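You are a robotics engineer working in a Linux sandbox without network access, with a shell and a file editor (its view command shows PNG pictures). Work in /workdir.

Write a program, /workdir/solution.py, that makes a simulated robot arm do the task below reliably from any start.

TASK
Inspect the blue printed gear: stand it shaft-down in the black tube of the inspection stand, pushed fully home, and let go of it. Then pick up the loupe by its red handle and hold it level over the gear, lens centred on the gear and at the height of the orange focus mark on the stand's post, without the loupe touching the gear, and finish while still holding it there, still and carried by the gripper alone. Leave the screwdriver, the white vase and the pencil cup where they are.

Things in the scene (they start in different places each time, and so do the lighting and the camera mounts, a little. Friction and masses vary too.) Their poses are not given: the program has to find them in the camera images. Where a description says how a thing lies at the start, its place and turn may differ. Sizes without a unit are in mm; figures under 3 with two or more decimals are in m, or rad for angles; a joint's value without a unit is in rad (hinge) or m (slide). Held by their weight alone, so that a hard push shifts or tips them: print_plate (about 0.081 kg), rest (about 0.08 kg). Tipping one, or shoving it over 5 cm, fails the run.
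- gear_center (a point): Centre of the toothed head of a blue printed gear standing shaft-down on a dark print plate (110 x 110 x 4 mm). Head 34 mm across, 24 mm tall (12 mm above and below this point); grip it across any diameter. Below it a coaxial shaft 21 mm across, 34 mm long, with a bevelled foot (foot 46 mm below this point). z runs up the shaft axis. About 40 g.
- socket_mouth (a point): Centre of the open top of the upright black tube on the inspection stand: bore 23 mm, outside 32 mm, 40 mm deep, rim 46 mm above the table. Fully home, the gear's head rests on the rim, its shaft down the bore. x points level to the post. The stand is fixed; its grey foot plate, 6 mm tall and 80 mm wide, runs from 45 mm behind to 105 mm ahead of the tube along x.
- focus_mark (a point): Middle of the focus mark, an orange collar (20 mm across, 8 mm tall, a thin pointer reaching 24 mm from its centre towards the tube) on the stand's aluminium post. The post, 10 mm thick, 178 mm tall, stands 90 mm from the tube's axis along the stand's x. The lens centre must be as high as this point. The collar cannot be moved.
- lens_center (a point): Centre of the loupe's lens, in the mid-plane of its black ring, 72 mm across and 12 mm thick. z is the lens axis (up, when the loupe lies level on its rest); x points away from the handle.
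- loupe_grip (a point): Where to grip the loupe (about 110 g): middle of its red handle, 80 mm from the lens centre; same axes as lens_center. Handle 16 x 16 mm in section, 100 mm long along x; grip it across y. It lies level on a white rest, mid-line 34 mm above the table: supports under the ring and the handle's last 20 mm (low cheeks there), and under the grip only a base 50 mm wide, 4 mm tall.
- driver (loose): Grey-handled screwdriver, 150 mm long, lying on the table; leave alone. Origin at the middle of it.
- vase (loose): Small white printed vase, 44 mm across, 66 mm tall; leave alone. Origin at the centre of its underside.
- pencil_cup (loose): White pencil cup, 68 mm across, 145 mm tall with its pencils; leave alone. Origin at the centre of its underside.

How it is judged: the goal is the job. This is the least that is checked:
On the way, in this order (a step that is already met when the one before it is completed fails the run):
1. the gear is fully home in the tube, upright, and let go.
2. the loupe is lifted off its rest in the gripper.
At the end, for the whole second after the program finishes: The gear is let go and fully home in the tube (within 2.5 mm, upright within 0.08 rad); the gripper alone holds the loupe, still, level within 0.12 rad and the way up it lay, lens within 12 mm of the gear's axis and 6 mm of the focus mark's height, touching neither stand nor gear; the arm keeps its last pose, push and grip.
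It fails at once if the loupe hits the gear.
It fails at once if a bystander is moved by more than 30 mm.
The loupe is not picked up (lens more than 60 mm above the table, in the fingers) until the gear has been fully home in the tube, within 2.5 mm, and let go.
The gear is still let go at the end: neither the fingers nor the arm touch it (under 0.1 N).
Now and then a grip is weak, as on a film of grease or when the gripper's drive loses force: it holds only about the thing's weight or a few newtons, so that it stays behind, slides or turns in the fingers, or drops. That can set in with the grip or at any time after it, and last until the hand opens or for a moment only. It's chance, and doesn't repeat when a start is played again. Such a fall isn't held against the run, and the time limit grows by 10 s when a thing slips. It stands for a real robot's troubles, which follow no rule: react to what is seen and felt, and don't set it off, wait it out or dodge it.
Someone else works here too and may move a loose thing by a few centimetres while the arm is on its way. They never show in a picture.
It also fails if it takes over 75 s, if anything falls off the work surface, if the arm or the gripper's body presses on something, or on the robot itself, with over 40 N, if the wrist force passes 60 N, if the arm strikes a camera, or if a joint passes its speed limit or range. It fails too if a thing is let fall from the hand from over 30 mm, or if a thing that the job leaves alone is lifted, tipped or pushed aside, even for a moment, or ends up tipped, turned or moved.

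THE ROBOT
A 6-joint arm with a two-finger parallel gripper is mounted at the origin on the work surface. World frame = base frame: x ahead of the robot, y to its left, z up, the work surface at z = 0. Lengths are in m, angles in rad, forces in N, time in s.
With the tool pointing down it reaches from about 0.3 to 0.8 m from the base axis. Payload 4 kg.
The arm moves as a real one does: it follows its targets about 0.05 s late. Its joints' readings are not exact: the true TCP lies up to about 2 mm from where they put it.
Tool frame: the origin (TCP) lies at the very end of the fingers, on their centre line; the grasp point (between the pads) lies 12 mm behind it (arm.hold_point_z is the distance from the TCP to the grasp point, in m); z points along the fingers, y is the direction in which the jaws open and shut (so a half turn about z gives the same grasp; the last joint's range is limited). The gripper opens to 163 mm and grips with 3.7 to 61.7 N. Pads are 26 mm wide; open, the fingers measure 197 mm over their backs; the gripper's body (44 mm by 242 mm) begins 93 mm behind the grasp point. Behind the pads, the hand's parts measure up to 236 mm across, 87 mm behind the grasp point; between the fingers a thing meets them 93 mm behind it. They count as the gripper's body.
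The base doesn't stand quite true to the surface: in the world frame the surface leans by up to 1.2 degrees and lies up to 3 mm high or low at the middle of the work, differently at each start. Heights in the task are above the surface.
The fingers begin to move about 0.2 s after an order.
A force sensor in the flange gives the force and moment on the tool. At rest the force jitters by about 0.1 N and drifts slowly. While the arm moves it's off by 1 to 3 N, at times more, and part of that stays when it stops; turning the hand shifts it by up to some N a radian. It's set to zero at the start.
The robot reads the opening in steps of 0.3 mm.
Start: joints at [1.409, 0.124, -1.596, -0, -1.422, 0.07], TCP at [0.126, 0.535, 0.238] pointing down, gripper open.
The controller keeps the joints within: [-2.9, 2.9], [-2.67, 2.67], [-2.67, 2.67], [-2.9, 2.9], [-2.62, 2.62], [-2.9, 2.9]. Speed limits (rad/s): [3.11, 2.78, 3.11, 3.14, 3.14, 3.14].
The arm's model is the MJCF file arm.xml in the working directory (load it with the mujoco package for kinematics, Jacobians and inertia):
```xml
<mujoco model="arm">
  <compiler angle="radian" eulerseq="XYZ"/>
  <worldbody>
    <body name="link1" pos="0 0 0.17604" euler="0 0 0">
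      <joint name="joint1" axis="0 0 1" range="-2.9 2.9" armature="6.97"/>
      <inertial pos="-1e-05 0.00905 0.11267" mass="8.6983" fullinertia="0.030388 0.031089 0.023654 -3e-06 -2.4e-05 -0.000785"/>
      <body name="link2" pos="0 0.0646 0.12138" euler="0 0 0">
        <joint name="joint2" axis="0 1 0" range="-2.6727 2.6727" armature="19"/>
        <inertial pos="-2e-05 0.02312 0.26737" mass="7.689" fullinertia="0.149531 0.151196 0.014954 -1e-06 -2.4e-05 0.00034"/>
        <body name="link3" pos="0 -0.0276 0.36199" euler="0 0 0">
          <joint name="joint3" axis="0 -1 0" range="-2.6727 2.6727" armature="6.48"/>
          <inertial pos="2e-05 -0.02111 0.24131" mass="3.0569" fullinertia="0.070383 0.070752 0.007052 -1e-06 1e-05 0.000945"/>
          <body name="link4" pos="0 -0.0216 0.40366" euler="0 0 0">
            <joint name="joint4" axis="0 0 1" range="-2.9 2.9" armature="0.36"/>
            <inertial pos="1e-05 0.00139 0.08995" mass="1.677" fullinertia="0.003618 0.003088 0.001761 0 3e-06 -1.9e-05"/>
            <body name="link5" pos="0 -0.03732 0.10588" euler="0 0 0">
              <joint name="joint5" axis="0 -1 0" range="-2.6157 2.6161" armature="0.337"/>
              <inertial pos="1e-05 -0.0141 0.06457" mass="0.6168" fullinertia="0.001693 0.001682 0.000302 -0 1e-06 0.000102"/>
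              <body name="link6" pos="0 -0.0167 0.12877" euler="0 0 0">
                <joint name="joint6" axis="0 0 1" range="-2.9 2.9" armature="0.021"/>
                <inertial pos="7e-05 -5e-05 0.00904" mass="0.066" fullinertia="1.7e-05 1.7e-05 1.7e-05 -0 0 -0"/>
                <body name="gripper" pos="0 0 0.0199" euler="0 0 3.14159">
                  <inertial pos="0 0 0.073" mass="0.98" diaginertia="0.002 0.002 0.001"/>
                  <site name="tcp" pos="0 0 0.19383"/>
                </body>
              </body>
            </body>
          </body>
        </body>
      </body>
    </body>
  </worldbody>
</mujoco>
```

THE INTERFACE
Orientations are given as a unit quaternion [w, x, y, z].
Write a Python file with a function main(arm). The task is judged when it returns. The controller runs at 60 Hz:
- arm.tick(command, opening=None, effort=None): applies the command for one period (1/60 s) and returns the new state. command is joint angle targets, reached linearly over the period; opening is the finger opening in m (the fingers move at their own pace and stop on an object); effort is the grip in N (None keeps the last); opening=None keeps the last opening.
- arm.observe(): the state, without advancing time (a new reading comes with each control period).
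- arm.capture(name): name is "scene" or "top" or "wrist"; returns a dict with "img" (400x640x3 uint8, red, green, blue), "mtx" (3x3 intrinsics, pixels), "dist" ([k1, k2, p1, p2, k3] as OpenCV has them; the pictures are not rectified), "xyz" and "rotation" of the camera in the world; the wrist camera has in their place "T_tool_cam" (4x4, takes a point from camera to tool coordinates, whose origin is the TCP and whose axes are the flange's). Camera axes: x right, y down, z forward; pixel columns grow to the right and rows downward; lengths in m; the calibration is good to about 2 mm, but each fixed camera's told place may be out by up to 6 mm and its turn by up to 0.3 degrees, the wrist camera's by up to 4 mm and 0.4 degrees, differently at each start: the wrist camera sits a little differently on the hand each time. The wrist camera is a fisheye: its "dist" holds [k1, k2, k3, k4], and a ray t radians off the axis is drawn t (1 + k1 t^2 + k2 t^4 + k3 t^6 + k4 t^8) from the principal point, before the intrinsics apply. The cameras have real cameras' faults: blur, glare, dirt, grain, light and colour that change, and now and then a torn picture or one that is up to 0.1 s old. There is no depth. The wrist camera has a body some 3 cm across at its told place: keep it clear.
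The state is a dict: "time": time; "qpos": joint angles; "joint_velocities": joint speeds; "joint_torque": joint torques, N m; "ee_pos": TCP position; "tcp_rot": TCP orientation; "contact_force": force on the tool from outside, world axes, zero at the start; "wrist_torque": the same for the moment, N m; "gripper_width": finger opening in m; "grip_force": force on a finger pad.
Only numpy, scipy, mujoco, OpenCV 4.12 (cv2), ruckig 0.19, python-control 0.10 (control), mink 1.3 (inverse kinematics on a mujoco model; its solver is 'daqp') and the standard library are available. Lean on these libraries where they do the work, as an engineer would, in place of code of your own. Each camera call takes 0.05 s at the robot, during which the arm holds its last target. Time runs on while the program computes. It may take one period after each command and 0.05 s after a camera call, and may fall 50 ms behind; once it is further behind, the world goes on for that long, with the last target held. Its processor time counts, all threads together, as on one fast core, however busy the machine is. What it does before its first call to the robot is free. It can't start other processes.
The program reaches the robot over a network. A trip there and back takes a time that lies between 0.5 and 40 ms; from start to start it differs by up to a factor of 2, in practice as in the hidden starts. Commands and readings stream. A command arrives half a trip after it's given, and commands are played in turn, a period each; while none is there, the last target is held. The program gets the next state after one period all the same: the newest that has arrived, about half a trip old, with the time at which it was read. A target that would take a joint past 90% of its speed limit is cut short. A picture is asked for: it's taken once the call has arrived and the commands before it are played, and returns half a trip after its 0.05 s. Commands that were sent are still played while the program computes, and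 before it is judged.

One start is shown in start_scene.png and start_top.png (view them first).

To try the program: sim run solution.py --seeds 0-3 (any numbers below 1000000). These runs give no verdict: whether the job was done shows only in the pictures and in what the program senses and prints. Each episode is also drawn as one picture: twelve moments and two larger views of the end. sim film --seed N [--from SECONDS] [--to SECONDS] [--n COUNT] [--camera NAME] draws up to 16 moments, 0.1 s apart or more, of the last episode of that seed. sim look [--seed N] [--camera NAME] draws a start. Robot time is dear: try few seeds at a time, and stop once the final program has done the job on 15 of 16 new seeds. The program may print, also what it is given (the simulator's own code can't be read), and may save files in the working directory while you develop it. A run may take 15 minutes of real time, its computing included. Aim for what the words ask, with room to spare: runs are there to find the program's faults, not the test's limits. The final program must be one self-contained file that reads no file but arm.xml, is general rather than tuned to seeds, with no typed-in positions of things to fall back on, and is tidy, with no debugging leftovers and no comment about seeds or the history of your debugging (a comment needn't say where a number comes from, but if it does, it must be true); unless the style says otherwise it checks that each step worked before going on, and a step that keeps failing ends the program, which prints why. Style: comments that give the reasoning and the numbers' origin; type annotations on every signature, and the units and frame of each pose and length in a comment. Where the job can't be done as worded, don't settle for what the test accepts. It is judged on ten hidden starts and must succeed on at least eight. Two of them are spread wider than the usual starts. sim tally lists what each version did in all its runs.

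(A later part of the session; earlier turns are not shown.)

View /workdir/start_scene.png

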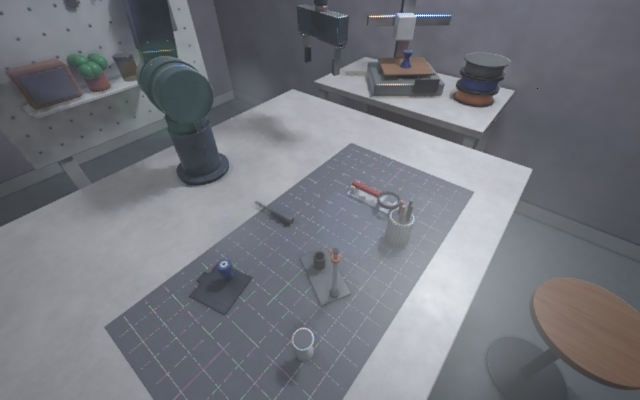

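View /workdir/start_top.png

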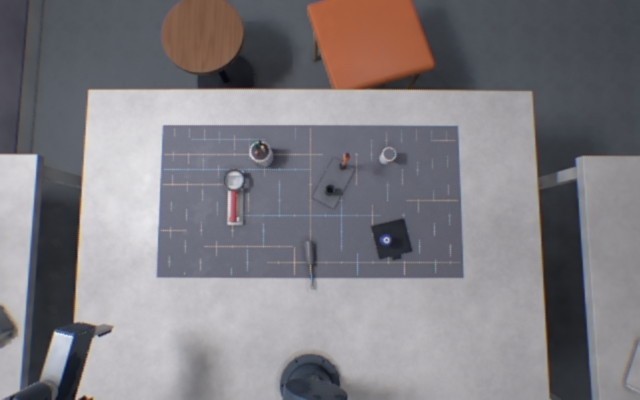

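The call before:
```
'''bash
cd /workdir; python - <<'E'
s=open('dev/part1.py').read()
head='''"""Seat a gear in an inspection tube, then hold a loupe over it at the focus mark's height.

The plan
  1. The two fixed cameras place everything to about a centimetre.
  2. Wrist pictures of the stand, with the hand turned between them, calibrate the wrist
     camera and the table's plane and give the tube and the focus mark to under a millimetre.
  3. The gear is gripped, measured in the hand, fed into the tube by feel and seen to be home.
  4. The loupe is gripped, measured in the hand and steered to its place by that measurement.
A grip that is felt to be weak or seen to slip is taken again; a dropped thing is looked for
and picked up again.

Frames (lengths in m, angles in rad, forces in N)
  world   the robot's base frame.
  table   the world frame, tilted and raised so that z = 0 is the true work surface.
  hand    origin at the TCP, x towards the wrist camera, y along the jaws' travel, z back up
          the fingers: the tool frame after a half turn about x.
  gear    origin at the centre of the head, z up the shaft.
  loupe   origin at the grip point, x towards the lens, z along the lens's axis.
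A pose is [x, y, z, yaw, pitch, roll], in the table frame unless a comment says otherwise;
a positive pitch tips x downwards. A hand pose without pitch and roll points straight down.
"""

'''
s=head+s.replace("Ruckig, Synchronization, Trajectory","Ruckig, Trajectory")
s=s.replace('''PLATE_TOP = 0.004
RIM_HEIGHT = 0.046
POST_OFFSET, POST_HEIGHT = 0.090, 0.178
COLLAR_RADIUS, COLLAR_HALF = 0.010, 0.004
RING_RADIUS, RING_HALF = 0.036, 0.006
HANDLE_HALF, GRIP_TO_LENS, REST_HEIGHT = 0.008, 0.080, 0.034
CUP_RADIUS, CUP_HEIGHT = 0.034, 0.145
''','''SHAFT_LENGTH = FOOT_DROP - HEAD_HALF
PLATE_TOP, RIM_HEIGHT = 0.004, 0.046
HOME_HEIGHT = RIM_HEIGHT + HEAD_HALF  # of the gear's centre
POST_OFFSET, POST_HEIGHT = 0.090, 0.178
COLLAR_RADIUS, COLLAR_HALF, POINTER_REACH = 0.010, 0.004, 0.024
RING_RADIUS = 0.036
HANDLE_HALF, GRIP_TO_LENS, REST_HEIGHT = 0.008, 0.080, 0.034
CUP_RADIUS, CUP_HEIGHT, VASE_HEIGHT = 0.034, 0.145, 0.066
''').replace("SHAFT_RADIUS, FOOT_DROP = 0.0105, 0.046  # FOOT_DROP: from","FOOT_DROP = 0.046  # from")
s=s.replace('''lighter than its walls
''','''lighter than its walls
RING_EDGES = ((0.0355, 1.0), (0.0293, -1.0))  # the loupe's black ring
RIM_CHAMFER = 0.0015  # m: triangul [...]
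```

```bash
cd /workdir/dev; python - <<'E'
import re
s=open('replay.py').read()
s=s.replace("gear,loupe,cup=spot_gear(fixed,.05),spot_loupe(fixed,.04),spot_cup(fixed); stand=spot_stand(fixed,[gear,loupe,cup])","gear,loupe=spot_gear(fixed,.05),spot_loupe(fixed,.04); stand,cup=spot_stand_and_cup(fixed,[gear,loupe])")
open('replay.py','w').write(s)
E
cat > t4.py <<'E'
from replay import *
for f in sorted(glob.glob('r/*.pkl')):
    d,vs,fixed,gear,loupe,stand=setup(f)
    g=np.r_[gear[:2],.062]; hub=triangulate(vs[5:7],[find_hub(v,g,.04) for v in vs[5:7]])
    held=np.r_[apply(np.linalg.inv(vs[7].hand),hub-.012*UP),0,0,0]; out=[held[:3]*1000]; t=time.time()
    for k in (7,8,9,10):
        held=fit_held_gear(vs[k],held); out.append(held[[0,1,2,4]]*1000)
    print(f,round(hub[2]*1000,1),*out,round((time.time()-t)/4,3))
    l=loupe.copy(); l[2]=.034; out=[]; t=time.time()
    for k,r in ((13,.07),(14,.04),(15,.03)):
        l=fit_lying_loupe(vs[k],l,r); out.append(l*1000)
    print('    ',*out,round((time.time()-t)/3,3)); out=[]; t=time.time()
    for k in (15,16,17,18):
        h=fit_held_loupe(vs[k]); out.append(np.r_[h[[0,2,4]],apply(frame_of(h),LENS)[2]]*1000 if h is not None else None)
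    print('    ',*out,'true z',round((.034-vs[15].hand[2,3])*1000,1),round((time.time()-t)/4,3))
E
python t4.py
```

```text
[0.069 0.018 0.016 0.011] 000 0.29 [0.471 0.306] [ 0.454 -0.185  0.082] [0.693 0.213] [0.561 0.039] -0.41 [ 0.183 -0.336]
[0.207 0.003 0.002 0.002] 001 0.21 [0.636 0.255] [ 0.531 -0.246 -0.078] [0.759 0.249] [ 0.618 -0.036] 0.45 [0.174 0.339]
[0.286 0.014 0.012 0.001] 002 0.21 [ 0.549 -0.306] [0.486 0.251 0.207] [0.732 0.18 ] [ 0.621 -0.048] -0.4 [ 0.183 -0.336]
[0.287 0.01  0.002 0.001] 003 0.22 [0.573 0.315] [ 0.427 -0.354  0.206] [0.753 0.24 ] [0.51  0.033] 0.07 [0.183 0.336]
[0.22  0.005 0.004 0.001] 004 0.21 [ 0.591 -0.324] [0.43  0.17  0.052] [0.753 0.195] [0.597 0.084] -0.43 [ 0.177 -0.339]
[0.303 0.022 0.013 0.   ] 005 0.23 [ 0.594 -0.372] [0.515 0.242 0.258] [0.747 0.165] [ 0.519 -0.087] -0.21 [ 0.18  -0.372]
[0.169 0.014 0.008 0.006] 006 0.21 [0.636 0.294] [ 0.435 -0.396  0.223] [0.786 0.219] [ 0.456 -0.075] -0.13 [0.18  0.336]
[0.153 0.018 0.01  0.001] 007 0.21 [ 0.561 -0.165] [0.413 0.355 0.289] [0.744 0.192] [0.567 0.129] -0.29 [ 0.183 -0.336]
[0.282 0.003 0.002 0.001] 008 0.22 [0.633 0.165] [ 0.453 -0.264  0.19 ] [0.729 0.234] [ 0.534 -0.006] 0.28 [0.18  0.372]
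[0.219 0.023 0.018 0.008] 009 0.27 [0.573 0.141] [ 0.427 -0.276  0.549] [0.765 0.219] [0.612 0.006] 0.23 [ 0.189 -0.366]
[0.244 0.037 0.017 0.001] 010 0.22 [0.591 0.252] [ 0.479 -0.309  0.293] [0.768 0.225] [0.567 0.009] -0.36 [0.18  0.336]
[0.088 0.011 0.004 0.003] 011 0.2 [0.507 0.348] [ 0.399 -0.315 -0.787] [0.681 0.195] [ 0.414 -0.117] -0.42 [0.174 0.348]
[0.173 0.046 0.026 0.006] 012 0.2 [0.444 0.273] [ 0.483 -0.21   0.189] [0.801 0.222] [0.546 0.063] -0.32 [0.18  0.336]
[0.153 0.022 0.007 0.005] 013 0.2 [ 0.492 -0.153] [0.409 0.238 0.57 ] [0.735 0.201] [0.534 0.045] -0.24 [ 0.189 -0.33 ]
[0.315 0.099 0.002 0.   ] 014 0.21 [0.408 0.213] [ 0.512 -0.314 -0.016] [0.795 0.213] [0.624 0.039] 0.34 [0.177 0.339]
[0.231 0.083 0.025 0.018] 015 0.21 [ 0.504 -0.165] [ 0.554  0.28  -0.053] [0.738 0.219] [ 0.603 -0.003] -0.45 [ 0.18  -0.336]
[0.113 0.01  0.007 0.003] 016 0.21 [ 0.456 -0.255] [0.515 0.089 0.515] [0.735 0.231] [ 0.534 -0.108] -0.13 [ 0.174 -0.339]
[0.24  0.018 0.017 0.016] 017 0.2 [0.456 0.348] [ 0.494 -0.26   0.472] [0.765 0.183] [ 0.54  -0.108] -0.14 [ 0.174 -0.339]
[0.193 0.019 0.008 0.001] 018 0.22 [0.429 0.243] [ 0.405 -0.381 -0.251] [0.741 0.204] [0.6   0.075] -0.43 [0.186 0.333]
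[0.166 0.02  0.011 0.005] 019 0.21 [ 0.531 -0.291] [0.354 0.331 0.145] [0.738 0.183] [0.444 0.048] -0.46 [ 0.189 -0.33 ]
[0.257 0.007 0.001 0.   ] 020 0.21 [ 0.537 -0.162] [ 0.346  0.39  -0.224] [0.711 0.24 ] [0.522 0.027] 0.03 [ 0.18  -0.336]
[0.11  0.014 0.002 0.001] 021 0.2 [ 0.615 -0.189] [0.506 0.243 0.528] [0.774 0.156] [0.558 0.096] -0.42 [ 0.183 -0.336]
[0.228 0.017 0.008 0.001] 022 0.2 [0.561 0.309] [ 0.529 -0.257  0.232] [0.729 0.567] [ 0.576 -0.03 ] 0.1 [0.18  0.336]
[0.246 0.01  0.003 0.002] 023 0.21 [0.438 0.324] [ 0.393 -0.275  0.149] [0.756 0.204] [ 0.543 -0.078] -0.4 [0.183 0.336]
```

```text
r/s000.pkl 61.1 [0.02 0.02 9.39] [ 0.11  0.07  8.78 -1.32] [0.17 0.02 6.12 6.99] [ 0.22 -0.01  6.93 27.25] [ 0.25 -0.01  6.97 27.28] 0.026
     [ 450.91 -185.03   36.18  100.41   22.31   -0.16] [ 450.9  -185.14   34.16   98.99   -1.74   -0.29] [ 450.86 -184.95   33.53   93.62   -6.27    0.13] 0.072
     [-0.75 10.86 -6.39 11.37] [-0.53  9.26 15.29  8.04] [-0.4   9.54 26.4   7.43] [-0.43  9.57 26.71  7.43] true z 11.3 0.059
r/s002.pkl 62.6 [ 0.06 -0.04  9.73] [0.08 0.03 8.62 9.  ] [0.09 0.05 7.01 8.63] [ 0.08  0.02  7.13 19.91] [ 0.07  0.02  7.09 19.6 ] 0.028
     [478.34 251.33  34.06 192.67  15.38   1.54] [478.42 251.12  32.69 192.8    3.01  -0.15] [478.56 251.31  32.36 188.98   2.11  -0.48] 0.08
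     [-0.11  9.98  2.41  9.79] [-0.17 10.   -0.75 10.06] [-0.05 10.06 10.39  9.23] [-0.11 10.07  8.05  9.43] true z 11.6 0.053
r/s004.pkl 61.7 [0.05 0.17 9.44] [ 0.02 -0.06  8.91  0.37] [-0.03 -0.07  8.93  6.48] [-0.02 -0.14  9.03 12.19] [ 0.06 -0.1   9.24 15.67] 0.022
     [428.02 167.15  38.09  41.42  24.12  -0.16] [428.16 167.05  36.29  39.09  18.09  -0.41] [428.26 167.17  34.59  38.15  -0.21  -0.59] 0.069
     [-0.38 11.76 -0.93 11.83] [-0.39 11.74 -1.57 11.86] [-0.28 11.11 -0.04 11.12] [-0.3  11.27  2.09 11.1 ] true z 11.2 0.059
r/s006.pkl 61.2 [ 0.01 -0.01  9.51] [-0.22  0.04  8.71  4.29] [-0.27  0.04  8.68  5.16] [-0.44 -0.01  8.47  7.3 ] [-0.73  0.02  7.85  4.89] 0.031
     [ 434.42 -393.41   36.45  223.47   21.61    0.25] [ 434.33 -393.5    34.59  223.63    2.35    0.96] [ 434.61 -393.26   34.25  221.91   -4.55   -0.06] 0.076
     [ 0.38 12.07 -4.42 12.42] [ 0.04 11.35 70.08  5.75] [ 0.25 12.38 86.73  5.45] [ 0.14 12.22 82.86  5.59] true z 11.8 0.072
r/s008.pkl 61.5 [ 0.07 -0.01  9.71] [0.14 0.07 9.35 1.08] [0.21 0.06 9.48 1.91] [ 0.22  0.04  9.74 11.37] [ 0.24  0.04  9.77 11.66] 0.022
     [ 453.79 -258.88   35.93  178.25   13.82    0.52] [ 453.68 -259.15   35.21  179.35    5.53    0.51] [ 453.97 -258.95   34.37  175.51   -9.18    0.95] 0.057
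     [ 0.38 11.93 -9.87 12.72] [  0.4   12.1  -10.56  12.95] [ 0.58 12.07 -0.31 12.09] [ 0.57 11.99  1.16 11.9 ] true z 11.6 0.058
r/s009.pkl 61.8 [ 0.04 -0.18  9.57] [0.1  0.03 8.95 0.89] [ 0.15 -0.02  9.07  2.3 ] [ 0.18  0.01  9.19 10.24] [0.22 0.02 9.27 9.67] 0.022
     [ 421.44 -277.68   36.17  552.14    5.2    -0.  ] [ 421.39 -277.74   35.63  548.84    0.44   -0.02] [ 421.39 -277.66   34.72  547.93   -3.42   -0.75] 0.062
     [-0.34 11.82 -4.31 12.17] [-0.42 12.08 -5.01 12.48] [-0.29 12.15  4.55 11.79] [-0.4  12.17  3.47 11.89] true z 11.2 0.058
r/s010.pkl 61.5 [ 0.07 -0.08  9.67] [ 0.09  0.09  9.02 14.64] [ 0.14  0.07  9.06 11.25] [ 0.06  0.03  9.11 12.83] [-0.02  0.03  8.96 11.29] 0.024
     [ 478.58 -311.3    35.92  292.97   23.41    0.07] [ 478.55 -311.59   34.15  293.71    0.72    0.59] [ 478.79 -311.38   33.88  291.33   -7.72    3.58] 0.067
     [ 0.43 11.42 -7.52 12.02] [  0.42  11.5  -10.04  12.3 ] [ 0.55 11.47 -0.05 11.47] [ 0.54 11.5  -1.28 11.61] true z 11.5 0.059
r/s011.pkl 61.2 [ 0.21 -0.13  9.69] [0.1  0.18 9.29 0.1 ] [0.03 0.16 9.2  3.87] [ 0.07  0.08  9.24 10.63] [ 0.12  0.08  9.39 11.81] 0.023
     [ 404.05 -315.34   37.   -792.73   21.34    1.22] [ 404.18 -315.45   35.36 -794.25    2.52   -0.18] [ 404.59 -315.51   34.66 -794.81   -7.5     0.12] 0.065
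     [ 0.5  12.09 -8.26 12.75] [ 0.51 12.15 -8.56 12.83] [ 0.75 12.    0.8  11.93] [ 0.65 11.91 -3.14 12.16] true z 11.5 0.06
r/s012.pkl 61.0 [-0.    0.04  9.34] [ 1.06 -0.16 10.52  4.12] [ 1.08 -0.18 10.56  6.06] [ 1.1  -0.22 10.58 12.75] [ 1.12 -0.23 10.6  12.61] 0.032
     [ 484.25 -215.02   36.94  189.75   11.43    0.48] [ 484.37 -215.21   35.15  186.71   -0.85   -0.1 ] [ 484.8  -214.99   34.63  181.16   -8.     -0.01] 0.079
     [ 0.28 11.96 -7.75 12.58] [  0.26  12.01 -10.23  12.82] [ 0.4  11.82  0.14 11.81] [ 0.37 11.85 -0.73 11.91] true z 11.3 0.073
r/s013.pkl 61.8 [ 0.11 -0.    9.6 ] [ 0.08  0.07  9.57 15.55] [0.1  0.12 6.6  1.03] [0.11 0.01 6.7  7.6 ] [0.12 0.01 6.72 7.  ] 0.023
     [399.73 233.12  35.33 567.05  34.71  -0.07] [399.74 232.9   34.14 566.39  10.13   0.5 ] [399.92 232.9   33.09 567.24  -1.56   0.45] 0.063
     [ 0.52 10.91 -1.22 11.01] [ 0.5  10.87 -4.6  11.24] [ 0.41 10.52  1.16 10.43] [ 0.35 10.49 -0.11 10.5 ] true z 11.8 0.055
r/s014.pkl 61.2 [-0.39 -0.05  9.09] [-0.37 -0.03  9.02 -0.86] [-0.33 -0.01  8.99 -5.49] [-0.33 -0.02  9.31 11.72] [-0.32 -0.02  9.31 11.98] 0.022
     [ 516.14 -318.76   36.99  -10.91   26.11   -0.28] [ 516.13 -318.95   34.66  -11.12    6.24   -0.42] [ 516.74 -318.45   33.67  -18.08   -5.53    0.1 ] 0.063
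     [ 0.21 10.99 -6.02 11.47] [ 0.13 10.92 -8.89 11.64] [ 0.23 10.39 -6.56 10.92] [ 0.16 10.6  -5.92 11.07] true z 11.4 0.059
r/s015.pkl 62.2 [0.4  0.03 9.72] [ 0.4  -0.02  9.32  4.51] [ 0.43 -0.01  9.2  -4.12] [ 0.44 -0.03  9.53 12.04] [ 0.46 -0.02  9.57 12.48] 0.021
     [554.72 277.75  34.59 -76.01  19.22   0.04] [554.58 277.43  33.36 -75.42   9.8    6.01] [555.08 276.57  32.72 -67.14  -2.73  10.31] 0.059
     [ 0.58 10.43 -3.12 10.68] [ 0.55 10.44 -4.82 10.83] [ 0.7  10.42  6.2   9.93] [ 0.6  10.43  1.52 10.3 ] true z 11.7 0.054
r/s016.pkl 62.5 [0.03 0.01 9.58] [ 0.72 -0.09  9.99  2.45] [ 0.94 -0.07 10.14 -9.07] [ 0.93 -0.12 10.66 18.85] [ 0.94 -0.12 10.68 19.34] 0.025
     [519.16  93.28  36.94 491.43  22.73  -0.36] [519.39  92.96  34.77 493.69  -0.66  -0.41] [519.47  92.71  34.21 495.39  -2.65  -1.18] 0.071
     [ 0.08 11.71 -3.17 11.96] [ 0.07 11.73 -4.19 12.06] [ 0.3  11.47  6.31 10.96] [ 0.28 11.54  5.32 11.11] true z 11.5 0.06
r/s017.pkl 60.4 [0.1  0.06 9.51] [0.23 0.18 9.   0.14] [ 0.45  0.17  9.32 -3.89] [ 0.46  0.15  9.86 19.68] [ 0.48  0.15  9.91 20.37] 0.042
     [ 500.75 -265.23   36.9   466.77   29.5     0.09] [ 500.81 -265.22   35.17  467.01    6.09    1.16] [ 500.91 -264.78   34.3   460.27   -0.36   -0.45] 0.092
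     [ 0.68 11.49 -1.09 11.58] [ 0.27 11.15 68.13  5.7 ] [ 0.33 11.29 75.4   5.27] [ 0.32 11.16 72.87  5.33] true z 11.2 0.096
r/s018.pkl 61.8 [-0.2  -0.2   9.11] [-0.37  0.16  8.8   2.69] [-0.43  0.17  8.61 -0.25] [-0.43  0.06  8.62  5.63] [-0.43  0.06  8.62  5.44] 0.038
     [ 402.68 -387.08   36.79 -260.4    31.39    0.06] [ 402.63 -387.41   35.3  -258.75   18.64    0.54] [ 403.33 -387.26   34.45 -266.13    0.83    0.24] 0.066
     [ 0.66 11.92  0.59 11.87] [ 0.68 12.01 -0.61 12.06] [ 0.67 11.14 -6.36 11.65] [ 0.63 11.39 -3.53 11.67] true z 11.5 0.079
r/s019.pkl 61.8 [ 0.04 -0.01  9.55] [ 0.08 -0.05  8.9   4.32] [ 0.14 -0.05  8.95 -0.37] [ 0.19 -0.09  9.23 11.  ] [ 0.23 -0.09  9.3  11.35] 0.026
     [347.73 328.47  33.74 111.77   2.39   0.06] [347.91 328.06  33.49 111.88   2.88  -0.  ] [348.02 327.72  33.04 113.58  -1.7    0.68] 0.059
     [ 0.42 10.44 -1.57 10.57] [-0.21  9.76 67.23  4.38] [-0.15  8.97 70.15  3.36] [-0.05  9.14 70.02  3.55] true z 11.4 0.053
```

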